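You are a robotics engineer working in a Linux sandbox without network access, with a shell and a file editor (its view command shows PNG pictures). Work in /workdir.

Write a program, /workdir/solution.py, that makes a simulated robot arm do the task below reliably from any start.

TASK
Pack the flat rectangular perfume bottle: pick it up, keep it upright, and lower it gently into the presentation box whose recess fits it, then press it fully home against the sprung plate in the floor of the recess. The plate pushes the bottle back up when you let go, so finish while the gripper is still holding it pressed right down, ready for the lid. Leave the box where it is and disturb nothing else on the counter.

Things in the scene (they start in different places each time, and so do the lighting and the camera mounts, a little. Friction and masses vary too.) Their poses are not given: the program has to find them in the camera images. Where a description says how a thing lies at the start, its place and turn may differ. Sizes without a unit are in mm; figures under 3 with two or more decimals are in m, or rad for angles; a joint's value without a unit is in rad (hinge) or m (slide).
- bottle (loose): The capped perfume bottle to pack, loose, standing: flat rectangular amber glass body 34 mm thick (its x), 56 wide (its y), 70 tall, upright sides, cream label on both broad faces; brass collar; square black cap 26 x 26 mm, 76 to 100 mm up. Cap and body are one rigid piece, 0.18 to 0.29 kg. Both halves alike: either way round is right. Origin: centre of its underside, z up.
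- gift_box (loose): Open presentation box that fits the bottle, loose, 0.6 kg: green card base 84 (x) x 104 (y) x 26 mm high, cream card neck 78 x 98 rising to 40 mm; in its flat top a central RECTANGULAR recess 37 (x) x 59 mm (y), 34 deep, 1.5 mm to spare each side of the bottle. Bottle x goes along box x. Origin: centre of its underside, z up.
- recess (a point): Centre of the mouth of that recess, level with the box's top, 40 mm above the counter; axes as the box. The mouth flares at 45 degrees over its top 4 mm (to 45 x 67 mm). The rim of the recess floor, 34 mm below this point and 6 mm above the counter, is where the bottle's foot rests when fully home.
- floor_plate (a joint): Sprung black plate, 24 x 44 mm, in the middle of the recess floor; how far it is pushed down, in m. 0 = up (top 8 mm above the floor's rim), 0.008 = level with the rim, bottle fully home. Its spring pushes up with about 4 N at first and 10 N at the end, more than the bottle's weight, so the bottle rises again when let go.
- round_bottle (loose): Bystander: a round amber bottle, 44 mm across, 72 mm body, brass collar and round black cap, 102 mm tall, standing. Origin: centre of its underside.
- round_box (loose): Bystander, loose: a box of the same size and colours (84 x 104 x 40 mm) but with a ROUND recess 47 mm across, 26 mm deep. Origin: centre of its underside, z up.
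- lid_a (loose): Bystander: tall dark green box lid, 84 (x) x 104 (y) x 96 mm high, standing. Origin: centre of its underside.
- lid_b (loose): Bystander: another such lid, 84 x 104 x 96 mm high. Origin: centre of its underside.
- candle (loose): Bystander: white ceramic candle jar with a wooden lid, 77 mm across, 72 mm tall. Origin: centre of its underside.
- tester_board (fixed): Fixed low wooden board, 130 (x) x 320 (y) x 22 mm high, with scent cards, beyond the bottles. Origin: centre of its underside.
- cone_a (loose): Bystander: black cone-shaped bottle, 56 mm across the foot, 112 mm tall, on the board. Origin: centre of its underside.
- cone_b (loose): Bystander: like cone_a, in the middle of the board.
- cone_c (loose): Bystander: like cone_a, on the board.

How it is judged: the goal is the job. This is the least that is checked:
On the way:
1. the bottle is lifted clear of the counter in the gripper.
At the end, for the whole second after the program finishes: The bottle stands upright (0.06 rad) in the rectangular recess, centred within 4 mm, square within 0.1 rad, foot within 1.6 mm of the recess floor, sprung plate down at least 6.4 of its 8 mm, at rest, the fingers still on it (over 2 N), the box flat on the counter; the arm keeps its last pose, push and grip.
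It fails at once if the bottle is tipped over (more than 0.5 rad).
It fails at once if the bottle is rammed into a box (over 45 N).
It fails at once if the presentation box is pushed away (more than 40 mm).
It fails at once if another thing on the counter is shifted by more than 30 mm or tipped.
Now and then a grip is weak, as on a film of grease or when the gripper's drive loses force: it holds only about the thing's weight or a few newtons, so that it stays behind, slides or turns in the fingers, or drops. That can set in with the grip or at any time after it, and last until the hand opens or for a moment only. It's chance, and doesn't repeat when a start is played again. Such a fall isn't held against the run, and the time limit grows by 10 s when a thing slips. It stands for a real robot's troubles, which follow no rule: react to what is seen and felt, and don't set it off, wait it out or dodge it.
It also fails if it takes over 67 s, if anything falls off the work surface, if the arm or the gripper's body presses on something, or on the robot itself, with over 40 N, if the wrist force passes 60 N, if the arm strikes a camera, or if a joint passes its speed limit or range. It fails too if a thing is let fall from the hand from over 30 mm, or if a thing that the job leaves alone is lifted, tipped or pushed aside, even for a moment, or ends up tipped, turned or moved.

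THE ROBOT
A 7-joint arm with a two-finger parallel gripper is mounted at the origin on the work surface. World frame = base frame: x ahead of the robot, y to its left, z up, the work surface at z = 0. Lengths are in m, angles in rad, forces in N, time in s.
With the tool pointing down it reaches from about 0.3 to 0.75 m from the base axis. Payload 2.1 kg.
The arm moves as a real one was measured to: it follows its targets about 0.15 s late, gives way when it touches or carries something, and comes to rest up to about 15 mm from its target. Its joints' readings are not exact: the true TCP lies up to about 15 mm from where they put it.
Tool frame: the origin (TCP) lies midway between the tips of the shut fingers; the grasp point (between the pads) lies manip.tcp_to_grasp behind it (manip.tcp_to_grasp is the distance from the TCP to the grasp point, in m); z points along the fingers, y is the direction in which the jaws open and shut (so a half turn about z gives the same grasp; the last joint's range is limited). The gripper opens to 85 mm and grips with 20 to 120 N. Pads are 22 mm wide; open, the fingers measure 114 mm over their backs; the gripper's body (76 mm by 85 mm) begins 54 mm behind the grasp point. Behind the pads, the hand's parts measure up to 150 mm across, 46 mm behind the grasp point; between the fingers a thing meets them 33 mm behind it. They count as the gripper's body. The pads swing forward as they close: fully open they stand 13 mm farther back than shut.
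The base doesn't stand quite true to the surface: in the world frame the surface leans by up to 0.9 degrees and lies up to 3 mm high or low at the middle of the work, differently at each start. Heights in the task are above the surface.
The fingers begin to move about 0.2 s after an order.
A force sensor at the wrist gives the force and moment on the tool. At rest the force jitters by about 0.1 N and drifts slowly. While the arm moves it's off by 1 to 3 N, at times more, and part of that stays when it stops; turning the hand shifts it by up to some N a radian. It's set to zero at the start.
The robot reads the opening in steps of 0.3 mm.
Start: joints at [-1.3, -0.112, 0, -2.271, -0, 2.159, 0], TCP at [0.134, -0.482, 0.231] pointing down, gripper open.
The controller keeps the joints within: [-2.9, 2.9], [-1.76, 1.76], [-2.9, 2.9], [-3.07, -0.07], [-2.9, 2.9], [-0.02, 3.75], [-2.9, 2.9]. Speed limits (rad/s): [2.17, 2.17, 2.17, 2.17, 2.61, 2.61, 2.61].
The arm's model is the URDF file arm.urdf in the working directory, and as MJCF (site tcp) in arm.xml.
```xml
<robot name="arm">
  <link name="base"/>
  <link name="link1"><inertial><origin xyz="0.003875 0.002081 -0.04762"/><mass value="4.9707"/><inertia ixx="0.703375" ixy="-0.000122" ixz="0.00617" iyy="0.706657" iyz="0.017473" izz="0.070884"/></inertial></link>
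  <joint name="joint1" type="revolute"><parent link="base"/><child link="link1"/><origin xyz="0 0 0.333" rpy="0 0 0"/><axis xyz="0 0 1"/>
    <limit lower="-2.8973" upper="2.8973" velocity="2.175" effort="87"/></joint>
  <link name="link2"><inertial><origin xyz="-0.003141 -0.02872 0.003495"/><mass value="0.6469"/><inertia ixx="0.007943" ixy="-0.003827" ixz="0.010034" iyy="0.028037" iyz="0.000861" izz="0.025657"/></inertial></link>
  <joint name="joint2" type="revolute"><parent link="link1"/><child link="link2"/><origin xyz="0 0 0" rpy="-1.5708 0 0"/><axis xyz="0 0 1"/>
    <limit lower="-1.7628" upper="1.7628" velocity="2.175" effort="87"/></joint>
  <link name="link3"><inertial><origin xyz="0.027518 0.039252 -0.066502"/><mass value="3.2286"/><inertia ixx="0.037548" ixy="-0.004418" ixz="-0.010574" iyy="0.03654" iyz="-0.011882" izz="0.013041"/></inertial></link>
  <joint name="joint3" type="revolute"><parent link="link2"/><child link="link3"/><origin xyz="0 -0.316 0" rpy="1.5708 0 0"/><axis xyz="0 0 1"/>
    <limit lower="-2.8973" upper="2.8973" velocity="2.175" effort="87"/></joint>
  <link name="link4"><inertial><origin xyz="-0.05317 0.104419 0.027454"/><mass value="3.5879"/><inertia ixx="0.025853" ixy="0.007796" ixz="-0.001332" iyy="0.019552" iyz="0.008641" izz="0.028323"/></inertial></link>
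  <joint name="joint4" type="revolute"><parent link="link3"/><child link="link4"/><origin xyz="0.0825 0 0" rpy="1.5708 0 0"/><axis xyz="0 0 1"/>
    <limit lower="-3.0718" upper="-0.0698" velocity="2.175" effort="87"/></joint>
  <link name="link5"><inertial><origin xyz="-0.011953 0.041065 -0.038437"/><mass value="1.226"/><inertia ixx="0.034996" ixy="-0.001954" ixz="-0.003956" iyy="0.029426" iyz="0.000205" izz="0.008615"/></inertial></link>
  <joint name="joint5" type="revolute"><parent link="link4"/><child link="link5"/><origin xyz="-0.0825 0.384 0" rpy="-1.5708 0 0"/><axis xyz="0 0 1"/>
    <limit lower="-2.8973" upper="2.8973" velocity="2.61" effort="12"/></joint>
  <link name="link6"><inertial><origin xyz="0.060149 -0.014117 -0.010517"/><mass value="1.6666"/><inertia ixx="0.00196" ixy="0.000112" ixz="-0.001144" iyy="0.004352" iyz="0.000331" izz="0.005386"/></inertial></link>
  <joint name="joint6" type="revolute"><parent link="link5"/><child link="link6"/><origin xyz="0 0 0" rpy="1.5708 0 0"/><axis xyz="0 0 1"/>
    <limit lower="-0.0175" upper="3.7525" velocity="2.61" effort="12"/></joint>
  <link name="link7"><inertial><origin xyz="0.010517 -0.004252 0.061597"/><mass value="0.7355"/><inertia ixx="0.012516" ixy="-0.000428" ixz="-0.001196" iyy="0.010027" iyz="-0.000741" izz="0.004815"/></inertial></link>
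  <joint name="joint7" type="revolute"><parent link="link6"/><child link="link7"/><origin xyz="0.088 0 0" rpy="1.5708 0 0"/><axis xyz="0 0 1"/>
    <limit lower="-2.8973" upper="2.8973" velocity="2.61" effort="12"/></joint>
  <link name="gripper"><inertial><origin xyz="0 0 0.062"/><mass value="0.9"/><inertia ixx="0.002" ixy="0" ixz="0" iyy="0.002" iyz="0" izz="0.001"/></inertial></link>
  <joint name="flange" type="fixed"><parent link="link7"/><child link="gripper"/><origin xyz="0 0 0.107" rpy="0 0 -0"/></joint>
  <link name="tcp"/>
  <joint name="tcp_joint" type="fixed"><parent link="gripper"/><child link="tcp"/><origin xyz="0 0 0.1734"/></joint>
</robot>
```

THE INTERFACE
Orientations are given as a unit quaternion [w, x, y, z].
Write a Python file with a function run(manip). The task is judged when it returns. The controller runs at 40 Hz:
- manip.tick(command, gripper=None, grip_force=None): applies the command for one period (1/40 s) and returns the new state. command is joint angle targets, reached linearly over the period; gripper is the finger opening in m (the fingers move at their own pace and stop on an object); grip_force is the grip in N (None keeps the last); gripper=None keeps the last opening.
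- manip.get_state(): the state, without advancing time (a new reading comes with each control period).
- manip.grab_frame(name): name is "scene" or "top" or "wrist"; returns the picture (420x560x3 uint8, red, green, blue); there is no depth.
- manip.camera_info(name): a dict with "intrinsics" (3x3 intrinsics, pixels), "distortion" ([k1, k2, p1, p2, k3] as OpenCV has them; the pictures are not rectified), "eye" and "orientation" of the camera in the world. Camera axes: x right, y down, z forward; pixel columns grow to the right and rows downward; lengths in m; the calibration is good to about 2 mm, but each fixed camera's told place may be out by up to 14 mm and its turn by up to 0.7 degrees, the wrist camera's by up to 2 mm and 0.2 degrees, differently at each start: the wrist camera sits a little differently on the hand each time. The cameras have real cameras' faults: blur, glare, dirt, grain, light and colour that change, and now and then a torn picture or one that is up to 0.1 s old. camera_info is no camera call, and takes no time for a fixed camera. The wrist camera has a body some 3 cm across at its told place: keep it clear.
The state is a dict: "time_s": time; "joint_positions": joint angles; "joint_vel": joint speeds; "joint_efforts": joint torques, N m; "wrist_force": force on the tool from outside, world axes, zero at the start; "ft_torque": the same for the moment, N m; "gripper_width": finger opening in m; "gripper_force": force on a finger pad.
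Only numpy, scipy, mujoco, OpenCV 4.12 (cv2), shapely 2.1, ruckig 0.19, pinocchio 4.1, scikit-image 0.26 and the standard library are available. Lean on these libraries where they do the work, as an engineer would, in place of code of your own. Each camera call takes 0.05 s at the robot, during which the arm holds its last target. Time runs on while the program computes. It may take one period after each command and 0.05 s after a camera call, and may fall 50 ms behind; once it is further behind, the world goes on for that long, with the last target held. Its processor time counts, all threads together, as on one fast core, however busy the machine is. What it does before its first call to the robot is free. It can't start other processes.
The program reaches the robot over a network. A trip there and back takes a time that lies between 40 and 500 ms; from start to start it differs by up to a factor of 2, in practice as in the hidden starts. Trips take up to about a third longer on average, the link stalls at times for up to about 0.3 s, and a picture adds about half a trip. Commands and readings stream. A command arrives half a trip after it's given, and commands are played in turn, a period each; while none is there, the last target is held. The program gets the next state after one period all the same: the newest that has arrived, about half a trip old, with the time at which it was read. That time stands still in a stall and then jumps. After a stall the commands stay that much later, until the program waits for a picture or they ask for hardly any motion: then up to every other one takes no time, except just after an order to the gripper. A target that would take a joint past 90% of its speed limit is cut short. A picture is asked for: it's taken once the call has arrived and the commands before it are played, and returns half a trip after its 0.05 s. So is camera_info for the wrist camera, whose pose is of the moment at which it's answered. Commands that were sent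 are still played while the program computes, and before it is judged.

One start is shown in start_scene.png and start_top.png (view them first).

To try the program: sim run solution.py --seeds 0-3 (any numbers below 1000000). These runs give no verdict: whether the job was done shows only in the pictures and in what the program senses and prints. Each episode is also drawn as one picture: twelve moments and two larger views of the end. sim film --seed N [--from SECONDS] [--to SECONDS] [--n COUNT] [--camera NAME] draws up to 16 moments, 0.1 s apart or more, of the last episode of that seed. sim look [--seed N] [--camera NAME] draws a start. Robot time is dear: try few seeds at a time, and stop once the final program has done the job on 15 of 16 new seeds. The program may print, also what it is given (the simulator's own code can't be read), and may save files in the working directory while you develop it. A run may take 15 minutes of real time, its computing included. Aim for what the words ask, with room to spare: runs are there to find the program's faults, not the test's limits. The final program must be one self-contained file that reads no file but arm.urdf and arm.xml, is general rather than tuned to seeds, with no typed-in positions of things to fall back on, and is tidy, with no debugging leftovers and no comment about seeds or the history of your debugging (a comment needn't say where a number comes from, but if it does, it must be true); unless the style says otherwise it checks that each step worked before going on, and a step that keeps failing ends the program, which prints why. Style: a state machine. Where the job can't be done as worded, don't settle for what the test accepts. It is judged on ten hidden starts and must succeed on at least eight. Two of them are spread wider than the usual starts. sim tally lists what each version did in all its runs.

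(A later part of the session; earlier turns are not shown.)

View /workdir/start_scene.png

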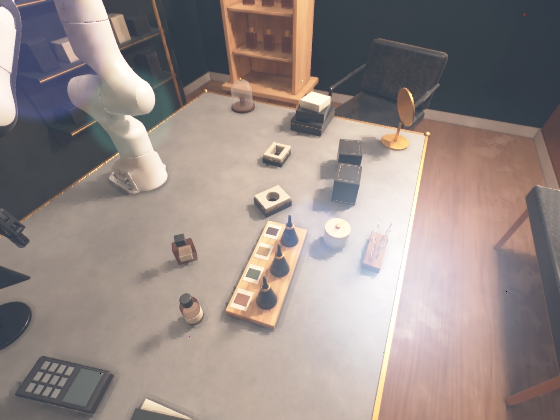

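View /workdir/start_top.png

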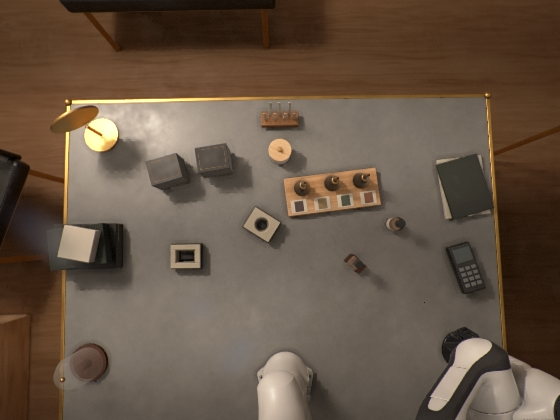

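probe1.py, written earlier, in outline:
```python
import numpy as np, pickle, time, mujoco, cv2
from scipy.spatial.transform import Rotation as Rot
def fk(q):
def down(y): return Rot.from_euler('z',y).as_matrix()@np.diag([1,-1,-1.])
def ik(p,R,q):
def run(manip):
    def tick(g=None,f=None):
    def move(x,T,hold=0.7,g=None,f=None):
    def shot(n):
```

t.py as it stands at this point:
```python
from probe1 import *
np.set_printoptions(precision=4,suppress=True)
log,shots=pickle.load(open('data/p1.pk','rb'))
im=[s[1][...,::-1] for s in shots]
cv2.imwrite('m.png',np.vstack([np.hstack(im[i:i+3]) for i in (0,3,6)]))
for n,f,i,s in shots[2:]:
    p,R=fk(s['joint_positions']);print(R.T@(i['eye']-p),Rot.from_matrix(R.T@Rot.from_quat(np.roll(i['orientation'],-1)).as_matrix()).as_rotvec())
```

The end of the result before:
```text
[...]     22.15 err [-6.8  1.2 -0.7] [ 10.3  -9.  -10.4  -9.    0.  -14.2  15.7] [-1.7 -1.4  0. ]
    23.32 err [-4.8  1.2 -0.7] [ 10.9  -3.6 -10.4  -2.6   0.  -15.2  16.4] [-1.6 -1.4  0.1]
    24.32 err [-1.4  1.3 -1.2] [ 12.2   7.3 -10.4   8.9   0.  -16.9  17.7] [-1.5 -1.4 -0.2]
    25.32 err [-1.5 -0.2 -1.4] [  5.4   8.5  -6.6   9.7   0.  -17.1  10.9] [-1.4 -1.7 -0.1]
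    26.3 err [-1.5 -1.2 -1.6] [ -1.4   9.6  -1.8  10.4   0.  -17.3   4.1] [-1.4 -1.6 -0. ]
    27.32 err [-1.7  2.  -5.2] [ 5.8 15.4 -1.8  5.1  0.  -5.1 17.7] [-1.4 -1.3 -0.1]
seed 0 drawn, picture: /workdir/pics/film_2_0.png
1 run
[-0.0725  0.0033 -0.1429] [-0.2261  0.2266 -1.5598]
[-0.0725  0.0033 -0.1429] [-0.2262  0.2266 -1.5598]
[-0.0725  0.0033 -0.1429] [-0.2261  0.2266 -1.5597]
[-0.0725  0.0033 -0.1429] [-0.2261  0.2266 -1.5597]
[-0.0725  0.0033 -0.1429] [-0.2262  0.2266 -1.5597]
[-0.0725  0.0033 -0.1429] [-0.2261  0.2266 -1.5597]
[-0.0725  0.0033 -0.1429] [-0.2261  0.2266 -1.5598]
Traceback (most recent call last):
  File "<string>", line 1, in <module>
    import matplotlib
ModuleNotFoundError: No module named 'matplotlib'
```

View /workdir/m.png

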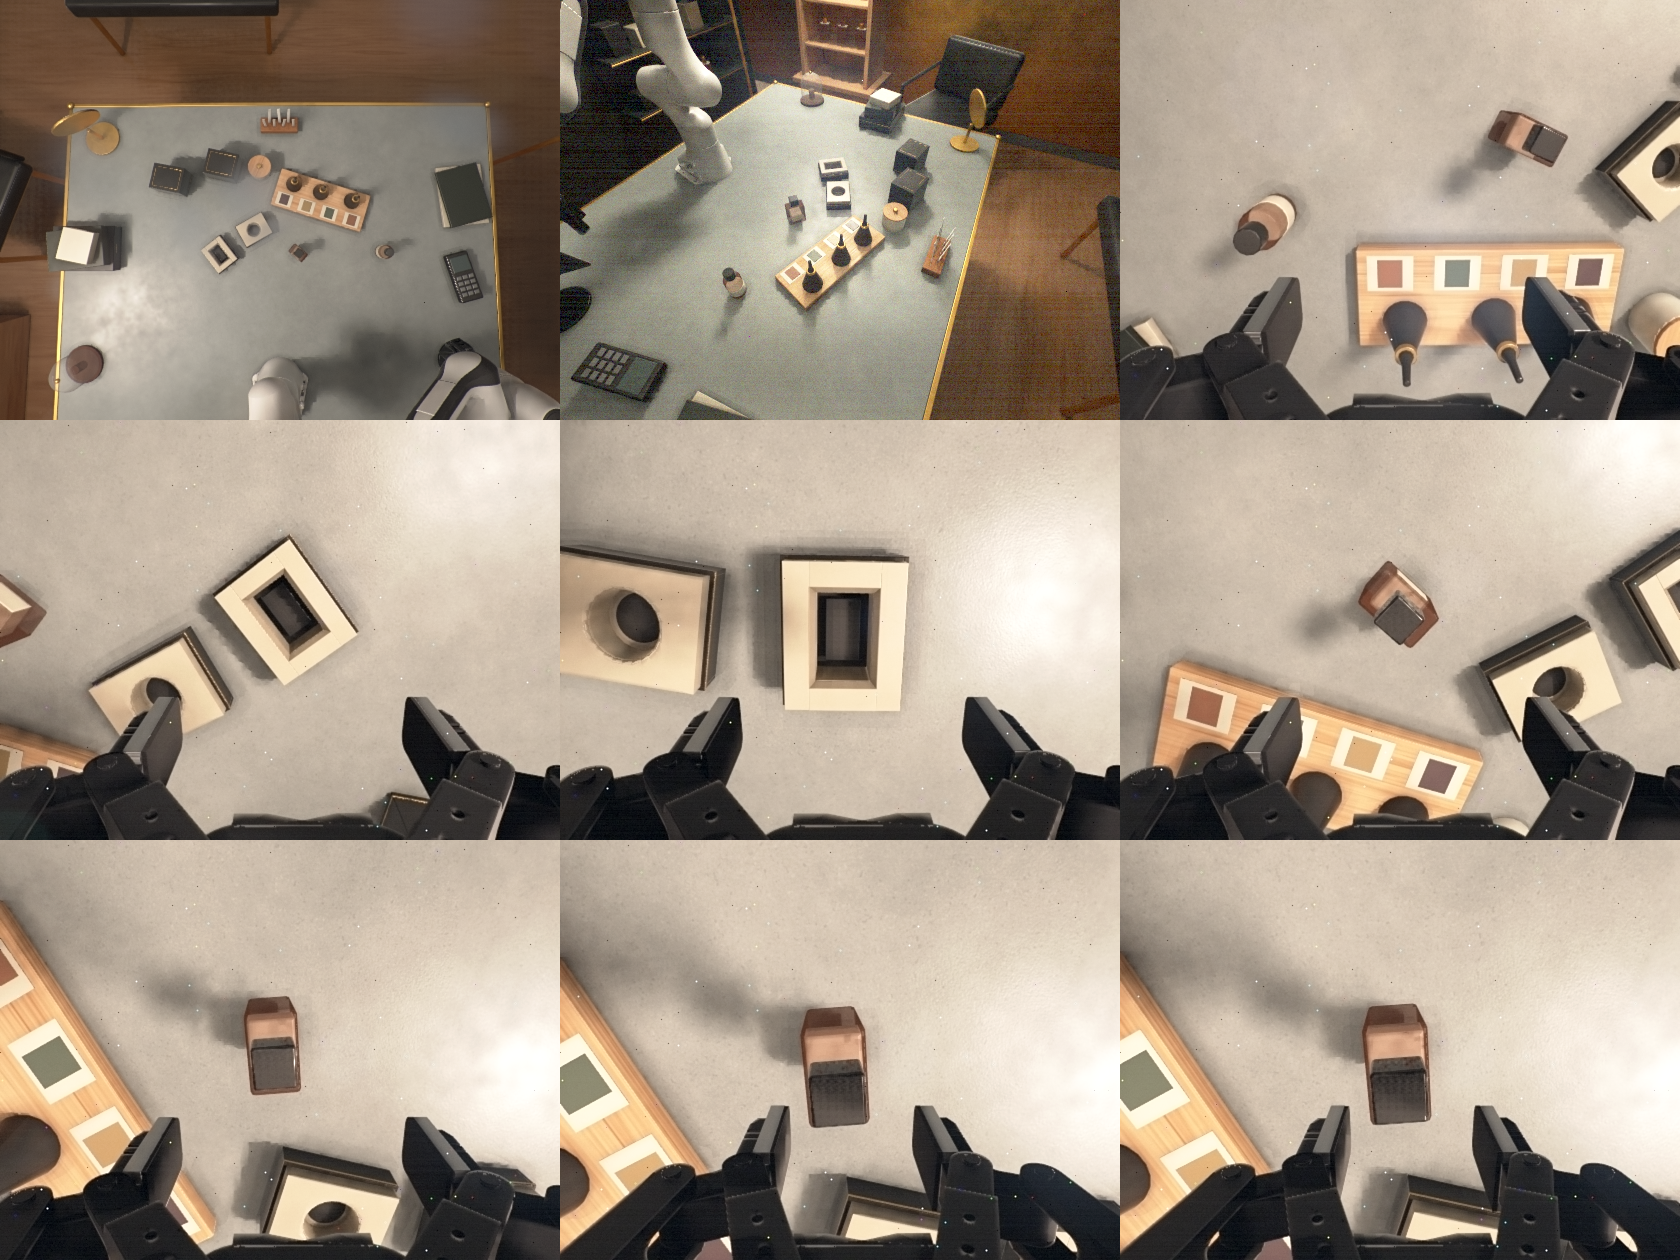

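```bash
cd /workdir; cat > plot.py <<'E'
import cv2,numpy as np
def plot(panels,fn='m.png',W=1800,H=190):
    out=[]
    for name,t,Y in panels:
        im=np.full((H,W,3),255,np.uint8);Y=np.array(Y).reshape(len(t),-1);lo,hi=Y.min(),Y.max()+1e-9
        X=lambda t_:60+(t_-t[0])/(t[-1]-t[0])*(W-70);V=lambda y:H-10-(y-lo)/(hi-lo)*(H-20)
        for s in range(int(t[0])+1,int(t[-1])+1):
            cv2.line(im,(int(X(s)),0),(int(X(s)),H),(230,230,230));cv2.putText(im,str(s),(int(X(s)),H-2),0,.35,(0,0,0))
        if lo<0<hi: cv2.line(im,(60,int(V(0))),(W,int(V(0))),(170,170,170))
        for y,c in zip(Y.T,[(0,0,255),(0,150,0),(255,0,0),(0,0,0),(200,0,200),(0,180,200),(200,180,0)]):
            cv2.polylines(im,[np.c_[X(np.array(t)),V(y)].astype(np.int32)],False,c,1,cv2.LINE_AA)
        for s,y in ((f'{hi:.2f}',14),(name,H//2),(f'{lo:.2f}',H-8)): cv2.putText(im,s,(2,y),0,.45,(0,0,0))
        im[-1]=0;out.append(im)
    cv2.imwrite(fn,np.vstack(out))
E
cat > t.py <<'E'
from probe1 import *
from plot import plot
np.set_printoptions(precision=3,suppress=True,linewidth=150)
log,shots=pickle.load(open('data/p1.pk','rb'))
qc=np.array([l[0] for l in log]);g=lambda k:np.array([l[2][k] for l in log])
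t,q,v,tau=g('time_s'),g('joint_positions'),g('joint_vel'),g('joint_efforts')
G=[];Js=[]
for a in q:
    d.qpos[:]=a;d.qvel[:]=0;mujoco.mj_forward(m,d);G.append(d.qfrc_bias.copy());J=np.zeros((6,7));mujoco.mj_jacSite(m,d,J[:3],J[3:],0);Js.append(J)
tau=tau-G
print(np.diff(t)[:140]); print(q[120:128]*1000)
plot([(f'j{i+1}',t,np.c_[(qc-q)[:,i].clip(-.05,.05)*40,tau[:,i].clip(-2,2),(v[:,i]*20).clip(-2,2)]) for i in range(7)]+[('F',t,g('wrist_force'))])
E
python3 t.py
```

View /workdir/m.png

```text
[0.008 0.025 0.025 0.017 0.025 0.033 0.    0.067 0.025 0.025 0.025 0.017 0.025 0.017 0.025 0.025 0.033 0.017 0.017 0.025 0.05  0.017 0.017 0.025
 0.017 0.025 0.042 0.025 0.033 0.025 0.033 0.025 0.008 0.008 0.025 0.042 0.025 0.033 0.025 0.017 0.025 0.033 0.025 0.008 0.017 0.025 0.05  0.017
 0.017 0.025 0.033 0.025 0.025 0.025 0.025 0.025 0.017 0.008 0.025 0.058 0.017 0.008 0.025 0.042 0.025 0.008 0.017 0.025 0.05  0.033 0.025 0.008
 0.017 0.025 0.05  0.025 0.025 0.025 0.008 0.025 0.033 0.025 0.033 0.025 0.033 0.025 0.008 0.025 0.025 0.033 0.017 0.025 0.025 0.033 0.025 0.
 0.025 0.025 0.05  0.025 0.025 0.017 0.025 0.025 0.042 0.017 0.025 0.025 0.025 0.025 0.025 0.025 0.025 0.025 0.017 0.017 0.025 0.042 0.025 0.025
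 0.025 0.025 0.025 0.025 0.025 0.033 0.025 0.517 0.042 0.025 0.017 0.025 0.025 0.025 0.025 0.025 0.025 0.025 0.025 0.025]
[[ -461.668  -289.336    16.678 -2289.795     0.002  2025.243  -127.847]
 [ -461.634  -289.349    16.687 -2289.792     0.006  2025.218  -127.889]
 [ -461.602  -289.35     16.692 -2289.807    -0.006  2025.219  -127.895]
 [ -461.568  -289.345    16.685 -2289.788    -0.009  2025.193  -127.914]
 [ -461.54   -289.339    16.677 -2289.78     -0.01   2025.206  -127.905]
 [ -461.517  -289.348    16.69  -2289.796     0.002  2025.204  -127.909]
 [ -461.494  -289.341    16.686 -2289.8       0.008  2025.199  -127.907]
 [ -461.473  -289.331    16.683 -2289.795     0.004  2025.218  -127.914]]
```

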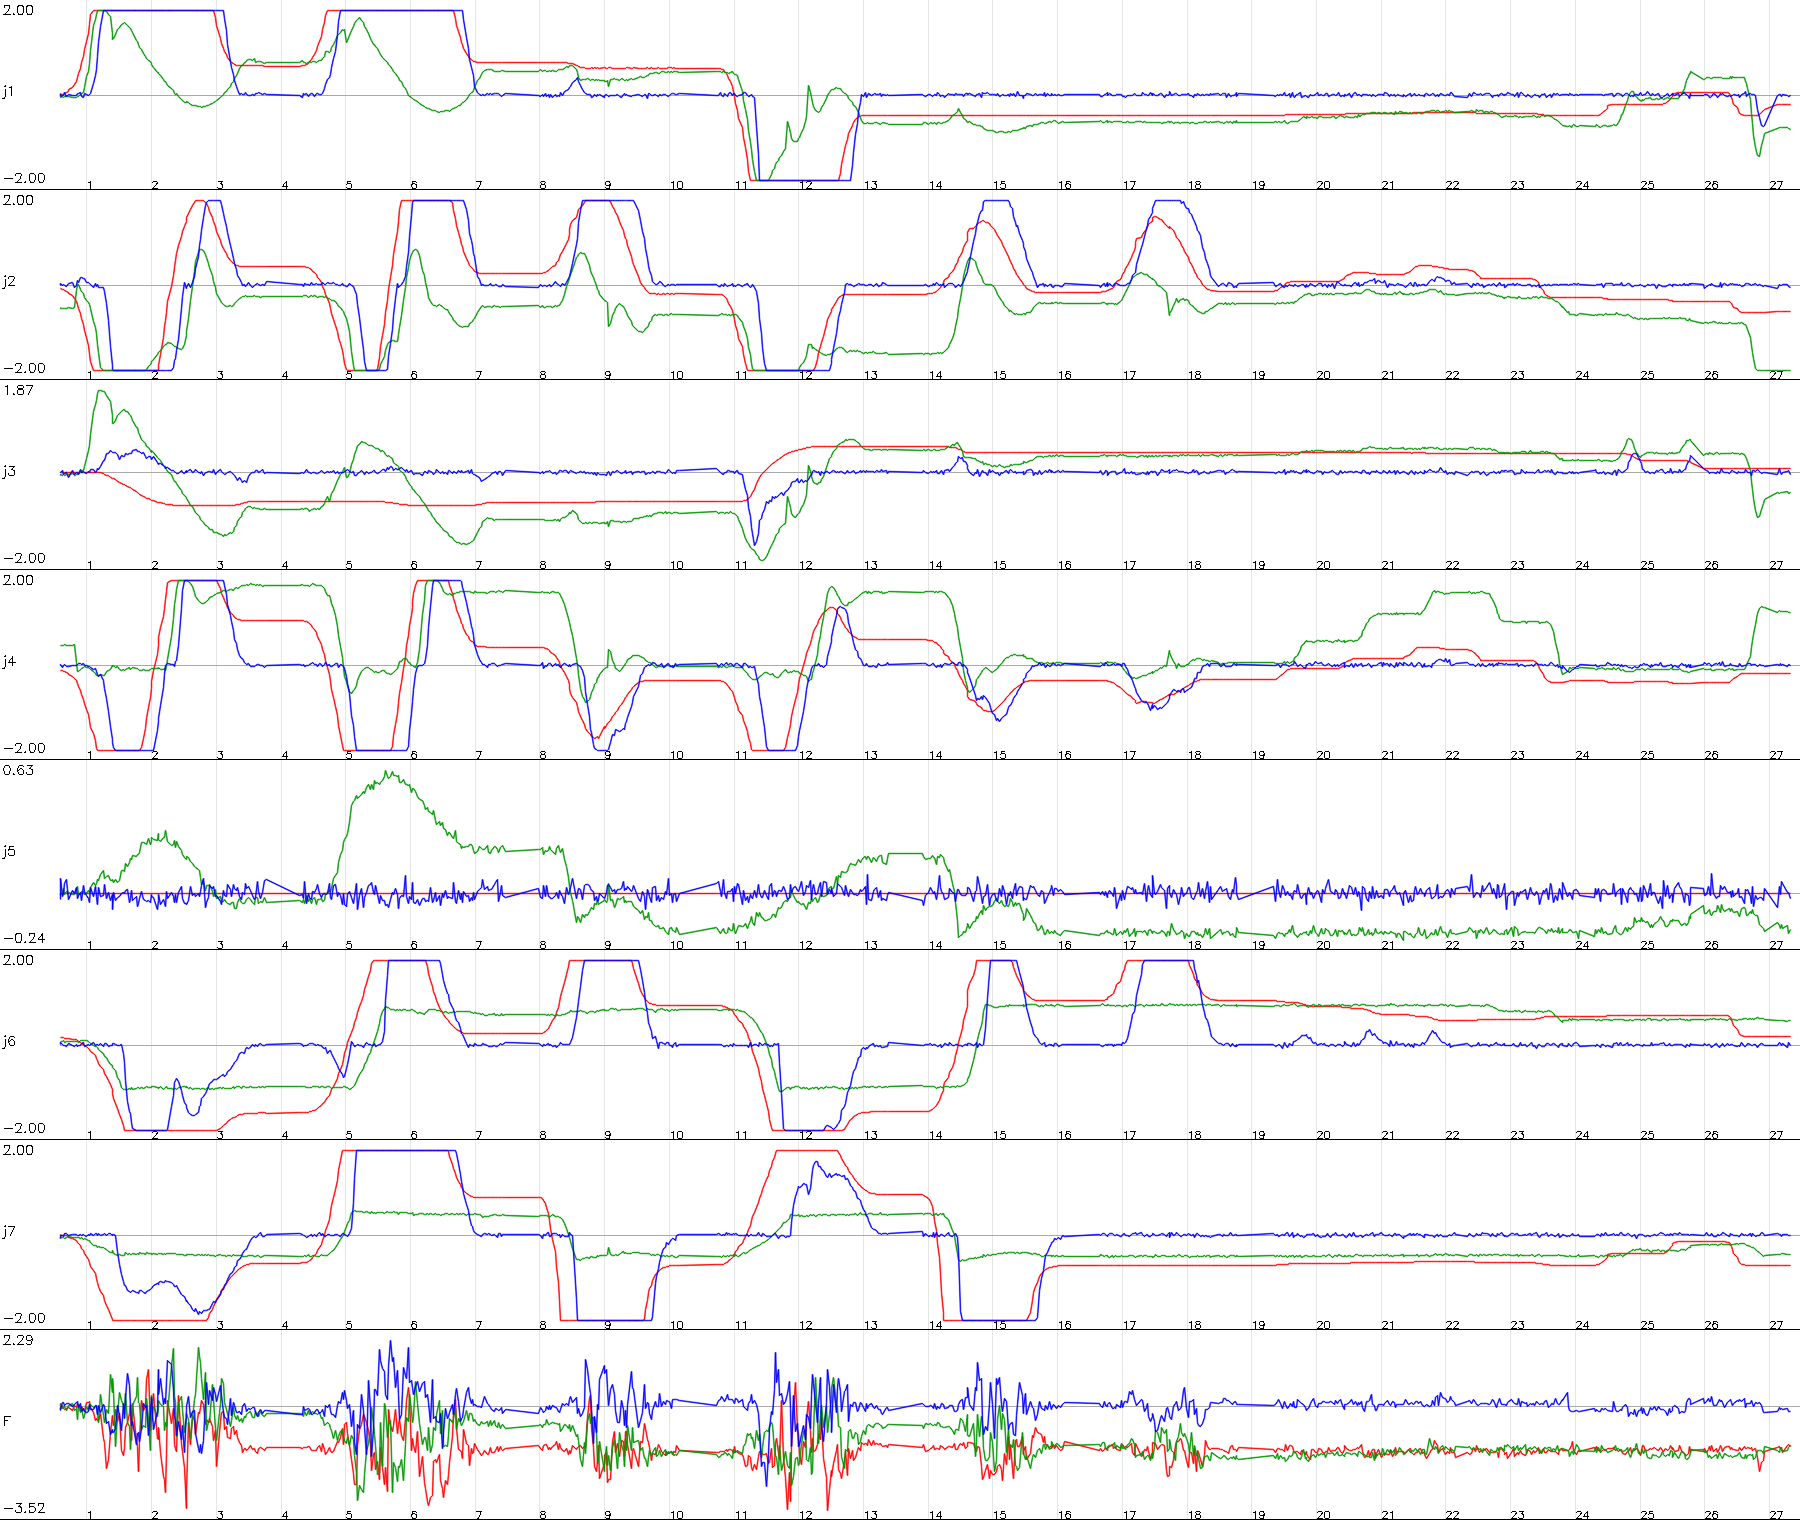

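```bash
cd /workdir; cat >> t.py <<'E'
Js=np.array(Js)
idx=[i for i in range(20,len(t)) if np.abs(qc[i]-qc[i-18]).max()<1e-6]
A=[];b=[]
for i in idx:
    e=qc[i]-q[i];J=Js[i]
    A.append(np.c_[np.diag(e),J[:3].T@J[:3]@e,J[3:].T@J[3:]@e,np.eye(7)]);b.append(tau[i])
A=np.vstack(A);b=np.hstack(b);x=np.linalg.lstsq(A,b,rcond=1e-4)[0];print(x,(A@x-b).reshape(-1,7).std(0))
Kq=np.array([40,30,50,25,35,25,10.])
for kx in (400,750):
  r=np.array([tau[i]-(np.diag(Kq)+Js[i].T@np.diag([kx]*3+[15]*3)@Js[i])@(qc[i]-q[i]) for i in idx]);print(r.mean(0),r.std(0))
E
python3 t.py | tail -4
```

```text
 [ -461.473  -289.331    16.683 -2289.795     0.004  2025.218  -127.914]]
[ 36.006  56.051  55.024  61.896   0.011  21.29   23.487 356.815   0.195  -0.069  -0.113  -0.095  -0.029  -0.113  -0.005  -0.083] [0.133 0.202 0.134 0.235 0.113 0.058 0.027]
[-0.199  0.069 -0.222 -0.276  0.003 -0.243 -0.072] [0.13  0.382 0.134 0.668 0.043 0.306 0.021]
[-0.175  0.538 -0.199 -1.045  0.006 -0.571 -0.072] [0.125 0.312 0.112 0.835 0.084 0.527 0.021]
```

```bash
cd /workdir; cat > t.py <<'E'
from probe1 import *
log,shots=pickle.load(open('data/p1.pk','rb'))
c=lambda i,x,y,r:cv2.resize(shots[i][1][y-r:y+r,x-r:x+r,::-1],(600,600),interpolation=cv2.INTER_CUBIC)
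cv2.imwrite('m.png',np.vstack([np.hstack([c(2,408,138,50),c(2,145,225,50),c(5,278,185,55)]),np.hstack([c(7,275,226,70),c(4,283,212,90),c(3,285,190,85)])]))
E
python3 t.py
```

View /workdir/m.png

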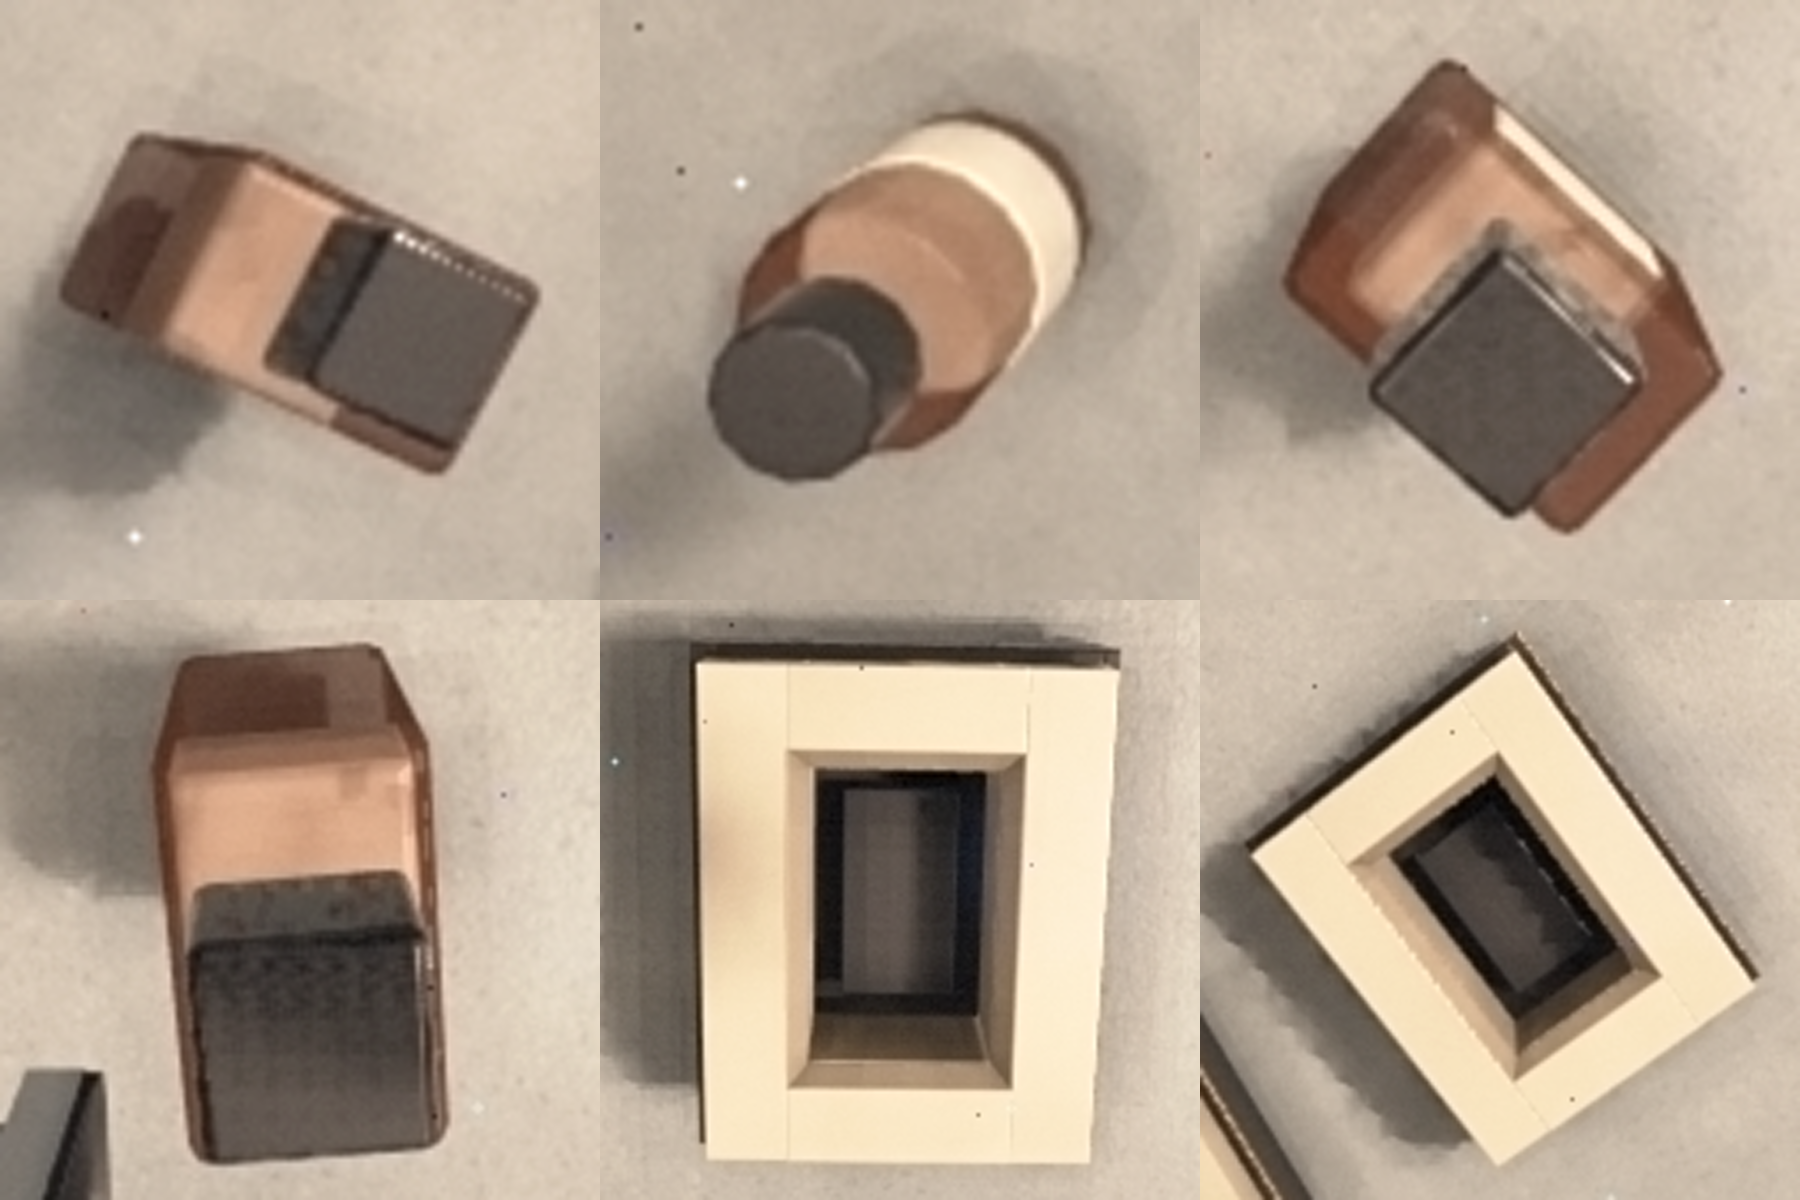

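```bash
cd /workdir; cat > vis.py <<'E'
import itertools
from dataclasses import dataclass

import cv2
import mujoco
import numpy as np
from scipy import ndimage
from scipy.optimize import least_squares
from scipy.spatial.transform import Rotation
from skimage.feature import peak_local_max
from skimage.graph import route_through_array

cv2.setNumThreads(1)
MM = 1e-3
UP = np.array([0.0, 0.0, 1.0])


# ---------------------------------------------------------------- geometry

@dataclass
class Pose:
    p: np.ndarray
    R: np.ndarray

    def __matmul__(self, other):
        return Pose(self.p + self.R @ other.p, self.R @ other.R)

    def inverse(self):
        return Pose(-self.R.T @ self.p, self.R.T)

    def apply(self, points):
        return points @ self.R.T + self.p

    def raised(self, height):
        return Pose(self.p + height * UP, self.R)

    @property
    def yaw(self):
        return np.arctan2(self.R[1, 0], self.R[0, 0])

    @property
    def tilt(self):
        return np.arccos(np.clip(self.R[2, 2], -1, 1))


def turn(rotvec):
    return cv2.Rodrigues(np.asarray(rotvec, float))[0]


def rotvec(matrix):
    return Rotation.from_matrix(matrix).as_rotvec()


def block(x, y, z0, z1, bevel=0.0):
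    """Corner points of an upright block given in mm, its edges bevelled."""
    half = np.array([x, y, z1 - z0]) / 2
    signs = np.array(list(itertools.product((-1, 1), repeat=3)))
    points = np.vstack([signs * (half - bevel * (1 - axis)) for axis in np.eye(3)])
    return np.unique(points + UP * (z0 + z1) / 2, axis=0) * MM


def rings(*sections):
    """Points on a round solid given by (diameter, height) sections in mm."""
    angles = np.linspace(0, 2 * np.pi, 16, endpoint=False)
    return np.array([[d / 2 * np.cos(a), d / 2 * np.sin(a), z]
                     for d, z in sections for a in angles]) * MM


# ---------------------------------------------------------------- the things

@dataclass(eq=False)
class Part:
    """A convex part whose outline shows as a step in one colour cue."""
    points: np.ndarray
    cue: str                # what the inside has more of than the outside
    hidden_by: np.ndarray = None


@dataclass(eq=False)
class Thing:
    parts: list
    turns: int              # yaws to try over a half turn
    radius: float
    height: float


CUES = {"dark": (-0.2, -0.5, -0.3), "light": (0.5, 0.5, 0.0), "warm": (2.0, -1.0, -1.0)}

CAP = block(26, 26, 76, 100, 1.0)
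BODY = block(34, 56, 0, 70, 1.5)
NECK = block(78, 98, 26, 40)
ROUND_CAP = rings((26, 78), (26, 102))
BOX_SHELL = [Part(block(78, 98, 40, 40), "light"), Part(block(84, 104, 0, 26), "dark", NECK)]

BOTTLE = Thing([Part(CAP, "dark"), Part(BODY, "dark", CAP), Part(BODY, "warm", CAP)], 12, 0.033, 0.100)
GIFT_BOX = Thing(BOX_SHELL + [Part(block(45, 67, 40, 40), "dark")], 18, 0.067, 0.040)
ROUND_BOTTLE = Thing([Part(ROUND_CAP, "dark"), Part(rings((44, 0), (44, 70)), "warm", ROUND_CAP)], 1, 0.022, 0.102)
ROUND_BOX = Thing(BOX_SHELL + [Part(rings((50, 40)), "dark")], 18, 0.067, 0.040)
LID = Thing([Part(block(84, 104, 0, 96), "dark")], 14, 0.067, 0.096)
CANDLE = Thing([Part(rings((77, 70)), "warm")], 1, 0.039, 0.085)
CONE = Thing([Part(rings((56, 22), (18, 100)), "dark")], 1, 0.028, 0.134)


# ---------------------------------------------------------------- vision

class View:
    """A picture, freed of distortion, with its camera and its edge maps."""

    def __init__(self, image, info, camera, zoom=1, blind=None):
        K = np.array(info["intrinsics"], float)
        self.K = np.diag([zoom, zoom, 1.0]) @ K
        self.size = np.array(image.shape[1::-1]) * zoom
        self.camera = camera
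        self.blind = blind
        maps = cv2.initUndistortRectifyMap(K, np.array(info["distortion"], float), None,
                                           self.K, tuple(self.size), cv2.CV_32FC1)
        self.image = cv2.remap(np.float32(image), *maps, cv2.INTER_CUBIC, borderMode=cv2.BORDER_REPLICATE)
        logs = np.log(np.maximum(self.image, 0) + 40)
        self.gradient, self.direction = {}, {}
        for cue, weights in CUES.items():
            sigma = 1.0 + 0.4 * (zoom - 1) if cue != "warm" else 1.2 * zoom
            plane = cv2.GaussianBlur(cv2.transform(logs, np.float32([weights])), None, sigma)
            gx, gy = (cv2.Sobel(plane, -1, dx, 1 - dx, scale=zoom / 8) for dx in (1, 0))
            norm = np.sqrt(gx * gx + gy * gy + np.float32(0.04 ** 2))
            self.gradient[cue] = gx, gy
            self.direction[cue] = gx / norm, gy / norm

    def rays(self, points):
        return (points - self.camera.p) @ self.camera.R @ self.K.T

    def project(self, points):
        rays = self.rays(points)
        return rays[..., :2] / rays[..., 2:]

    def outline(self, part, pose, count):
        """Visible outline of a part: points in the thing's frame and inward normals in the picture."""
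        pixels = self.project(pose.apply(part.points))
        hull = cv2.convexHull(np.float32(pixels), returnPoints=False).ravel()
        after = np.roll(hull, -1)
        sides = pixels[after] - pixels[hull]
        lengths = np.linalg.norm(sides, axis=1)
        ends = np.cumsum(lengths)
        along = (np.arange(count) + 0.5) * ends[-1] / count
        side = np.searchsorted(ends, along)
        share = ((ends[side] - along) / lengths[side])[:, None]
        points = part.points[hull[side]] * share + part.points[after[side]] * (1 - share)
        normals = sides[side] @ [[0, 1], [-1, 0]] / lengths[side, None]
        if part.hidden_by is None:
            return points, normals
        seen = ~self.covered(pose.apply(points), pose.apply(part.hidden_by))
        return points[seen], normals[seen]

    def covered(self, points, solid, margin=0.5):
        """Which points lie within the outline of a convex solid, widened by margin pixels."""
        hull = cv2.convexHull(np.float32(self.project(solid)))
        return np.array([cv2.pointPolygonTest(hull, tuple(u), True) > -margin for u in self.project(points)], bool)

    def scores(self, thing, places, R, count=24):
        """How well the thing's outlines match the picture at each of some nearby places (at most 1)."""
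        middle = Pose(places.mean(0), R)
        origins = np.float32(self.rays(places).T)[:, None, :]
        total, used = 0, 0
        for part in thing.parts:
            points, normals = self.outline(part, middle, count)
            u, v, w = origins + np.float32(self.K @ self.camera.R.T @ R @ points.T)[:, :, None]
            index = np.int32(v / w + 0.5) * np.int32(self.size[0]) + np.int32(u / w + 0.5)
            for normal, plane in zip(np.float32(normals.T), self.direction[part.cue]):
                total = total + normal @ plane.take(index, mode="clip")
            used += len(points)
        return total / used

    def sweep(self, thing, places, turns):
        """Best score, and the yaw that gives it, of the thing standing at each place."""
        yaws = np.arange(turns) * np.pi / turns
        table = np.array([self.scores(thing, places, turn(yaw * UP)) for yaw in yaws])
        return table.max(0), yaws[table.argmax(0)]


CELL = 0.004
GRID = np.stack(np.meshgrid(np.arange(0.24, 0.80, CELL), np.arange(-0.5, 0.5, CELL), [0.0], indexing="ij"), -1)[:, :, 0]


def score_map(view, thing):
    """Match score and yaw of a thing for every cell of the counter within the arm's reach."""
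    score, yaw = np.zeros((2, *GRID.shape[:2]))
    for i, j in itertools.product(range(0, GRID.shape[0], 50), range(0, GRID.shape[1], 50)):
        tile = np.s_[i:i + 50, j:j + 50]
        found = view.sweep(thing, GRID[tile].reshape(-1, 3), thing.turns)
        score[tile], yaw[tile] = (a.reshape(score[tile].shape) for a in found)
    return score, yaw
E
cat > t1.py <<'E'
from vis import *
import pickle,time,sys
from multiprocessing import Pool
log,shots=pickle.load(open('data/p1.pk','rb'))
cam=lambda i:Pose(i['eye'],Rotation.from_quat(np.roll(i['orientation'],-1)).as_matrix())
T=dict(B=BOTTLE,G=GIFT_BOX,rb=ROUND_BOTTLE,rx=ROUND_BOX,L=LID,ca=CANDLE,co=CONE)
def f(s):
    t=time.process_time()
    V=[View(cv2.imread(f'looks/{n}_{s}.png')[...,::-1],i,cam(i),2) for n,_,i,_ in shots[:2]]
    M={k:[score_map(v,th) for v in V] for k,th in T.items()}
    if s==0: print(time.process_time()-t)
    return M
if __name__=='__main__':
    pickle.dump(Pool(4).map(f,range(40)),open('data/maps.pk','wb'))
E
cat > t2.py <<'E'
from t1 import *
MM_=pickle.load(open('data/maps.pk','rb'));ims=[]
col=dict(B=(0,0,255),G=(0,255,0),rb=(255,0,0),rx=(255,255,0),L=(255,0,255),ca=(0,255,255),co=(255,255,255))
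for s,M in enumerate(MM_):
    i=shots[0][2];v=View(cv2.imread(f'looks/top_{s}.png')[...,::-1],i,cam(i),2);im=v.image[...,::-1].clip(0,255).astype(np.uint8).copy();o=f'{s:2d}'
    for k,((a,y),(b,_)) in M.items():
        S=(a+ndimage.maximum_filter(b,19))/2
        n={'L':2,'co':3}.get(k,1)
        P=peak_local_max(S,min_distance=12,num_peaks=n+1,exclude_border=False)
        o+=f' {k}:'+','.join(f'{S[tuple(p)]*100:.0f}' for p in P)
        for p in P[:n]:
            po=Pose(GRID[tuple(p)],turn(y[tuple(p)]*UP))
            for pt in T[k].parts: cv2.polylines(im,[cv2.convexHull(np.int32(v.project(po.apply(pt.points))))],True,col[k])
    im=cv2.resize(im[250:610,240:900],None,fx=.6,fy=.6,interpolation=cv2.INTER_AREA);cv2.putText(im,str(s),(5,205),0,.6,(0,0,255),2);ims.append(im);print(o)
cv2.imwrite('m.png',np.vstack([np.hstack(ims[i:i+5]) for i in range(0,40,5)]))
E
export OMP_NUM_THREADS=1 OPENBLAS_NUM_THREADS=1; python3 t1.py; python3 t2.py
```

View /workdir/m.png

```text
1.572449354
 0 B:82,59 G:82,57 rb:82,54 rx:72,72 L:79,61,61 ca:93,53 co:93,91,88,70
 1 B:70,56 G:71,58 rb:67,51 rx:82,62 L:79,79,58 ca:88,54 co:93,92,91,60
 2 B:80,67 G:65,55 rb:88,60 rx:73,58 L:73,69,59 ca:83,54 co:91,89,89,63
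 3 B:74,58 G:55,48 rb:82,70 rx:56,52 L:67,66,64 ca:73,68 co:89,85,80,67
 4 B:80,68 G:92,50 rb:91,62 rx:83,73 L:86,83,58 ca:95,51 co:93,92,91,69
 5 B:71,58 G:72,59 rb:84,55 rx:80,62 L:83,62,60 ca:79,50 co:93,90,90,67
 6 B:78,63 G:80,50 rb:85,50 rx:76,73 L:81,75,55 ca:88,53 co:90,85,82,61
 7 B:80,57 G:58,46 rb:80,57 rx:60,52 L:61,61,60 ca:66,55 co:87,80,74,72
 8 B:77,64 G:82,50 rb:87,48 rx:74,71 L:89,80,51 ca:72,62 co:92,90,88,64
 9 B:80,66 G:73,56 rb:86,53 rx:79,67 L:87,72,58 ca:57,56 co:89,88,85,61
10 B:75,49 G:63,54 rb:56,52 rx:61,53 L:57,56,54 ca:84,51 co:84,78,66,64
11 B:74,58 G:58,47 rb:76,51 rx:69,53 L:76,70,51 ca:85,49 co:87,85,83,64
12 B:81,58 G:64,62 rb:80,58 rx:84,50 L:77,63,58 ca:93,59 co:87,82,77,63
13 B:80,62 G:72,61 rb:84,58 rx:83,64 L:72,71,54 ca:86,52 co:92,91,88,66
14 B:62,46 G:62,44 rb:57,54 rx:56,56 L:63,60,58 ca:83,50 co:83,82,80,61
15 B:71,58 G:77,50 rb:84,46 rx:73,70 L:91,71,55 ca:93,49 co:92,90,88,64
16 B:83,61 G:71,54 rb:79,57 rx:77,56 L:92,84,60 ca:94,51 co:85,84,80,68
17 B:79,61 G:88,50 rb:81,62 rx:79,69 L:86,61,54 ca:87,54 co:92,89,88,66
18 B:70,58 G:66,46 rb:87,54 rx:62,61 L:77,69,51 ca:91,50 co:90,88,85,64
19 B:72,57 G:79,57 rb:86,58 rx:82,74 L:79,73,57 ca:52,44 co:94,93,91,60
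20 B:80,59 G:63,51 rb:84,67 rx:59,59 L:71,66,59 ca:93,52 co:90,86,85,62
21 B:63,53 G:80,50 rb:73,46 rx:74,70 L:79,65,55 ca:94,48 co:87,86,81,64
22 B:70,66 G:68,68 rb:88,68 rx:90,57 L:75,62,54 ca:75,63 co:91,90,87,74
23 B:71,62 G:91,53 rb:89,59 rx:79,74 L:79,76,61 ca:92,58 co:90,89,88,70
24 B:74,64 G:85,65 rb:84,61 rx:87,73 L:77,67,56 ca:54,51 co:91,88,88,68
25 B:75,45 G:61,47 rb:58,53 rx:69,62 L:79,78,54 ca:93,60 co:89,88,87,65
26 B:83,60 G:80,53 rb:90,53 rx:76,73 L:74,61,59 ca:94,53 co:92,91,84,65
27 B:71,56 G:82,55 rb:78,66 rx:76,73 L:73,69,64 ca:71,58 co:91,90,90,66
28 B:80,60 G:93,50 rb:83,54 rx:82,74 L:74,66,52 ca:91,49 co:92,91,90,70
29 B:64,54 G:79,49 rb:73,60 rx:75,69 L:80,68,56 ca:91,57 co:90,89,88,67
30 B:82,57 G:88,55 rb:75,58 rx:83,79 L:70,64,63 ca:94,50 co:90,88,87,63
31 B:86,63 G:82,58 rb:88,61 rx:78,68 L:81,71,67 ca:91,54 co:87,87,87,68
32 B:59,50 G:58,48 rb:59,54 rx:53,51 L:79,57,55 ca:60,57 co:72,70,68,68
33 B:69,56 G:67,51 rb:73,48 rx:59,59 L:67,63,55 ca:96,56 co:92,90,89,70
34 B:81,56 G:53,52 rb:86,58 rx:64,50 L:75,64,52 ca:89,55 co:92,90,89,61
35 B:88,61 G:71,71 rb:82,58 rx:95,61 L:81,77,52 ca:92,50 co:92,90,85,65
36 B:79,60 G:88,52 rb:84,49 rx:81,73 L:73,68,60 ca:87,53 co:93,91,90,66
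37 B:87,67 G:75,69 rb:84,58 rx:89,68 L:74,60,60 ca:89,48 co:92,91,83,63
38 B:81,61 G:55,49 rb:82,56 rx:61,48 L:69,66,60 ca:78,50 co:92,87,84,74
39 B:81,45 G:70,67 rb:58,58 rx:92,61 L:80,70,57 ca:93,55 co:91,87,80,56
```

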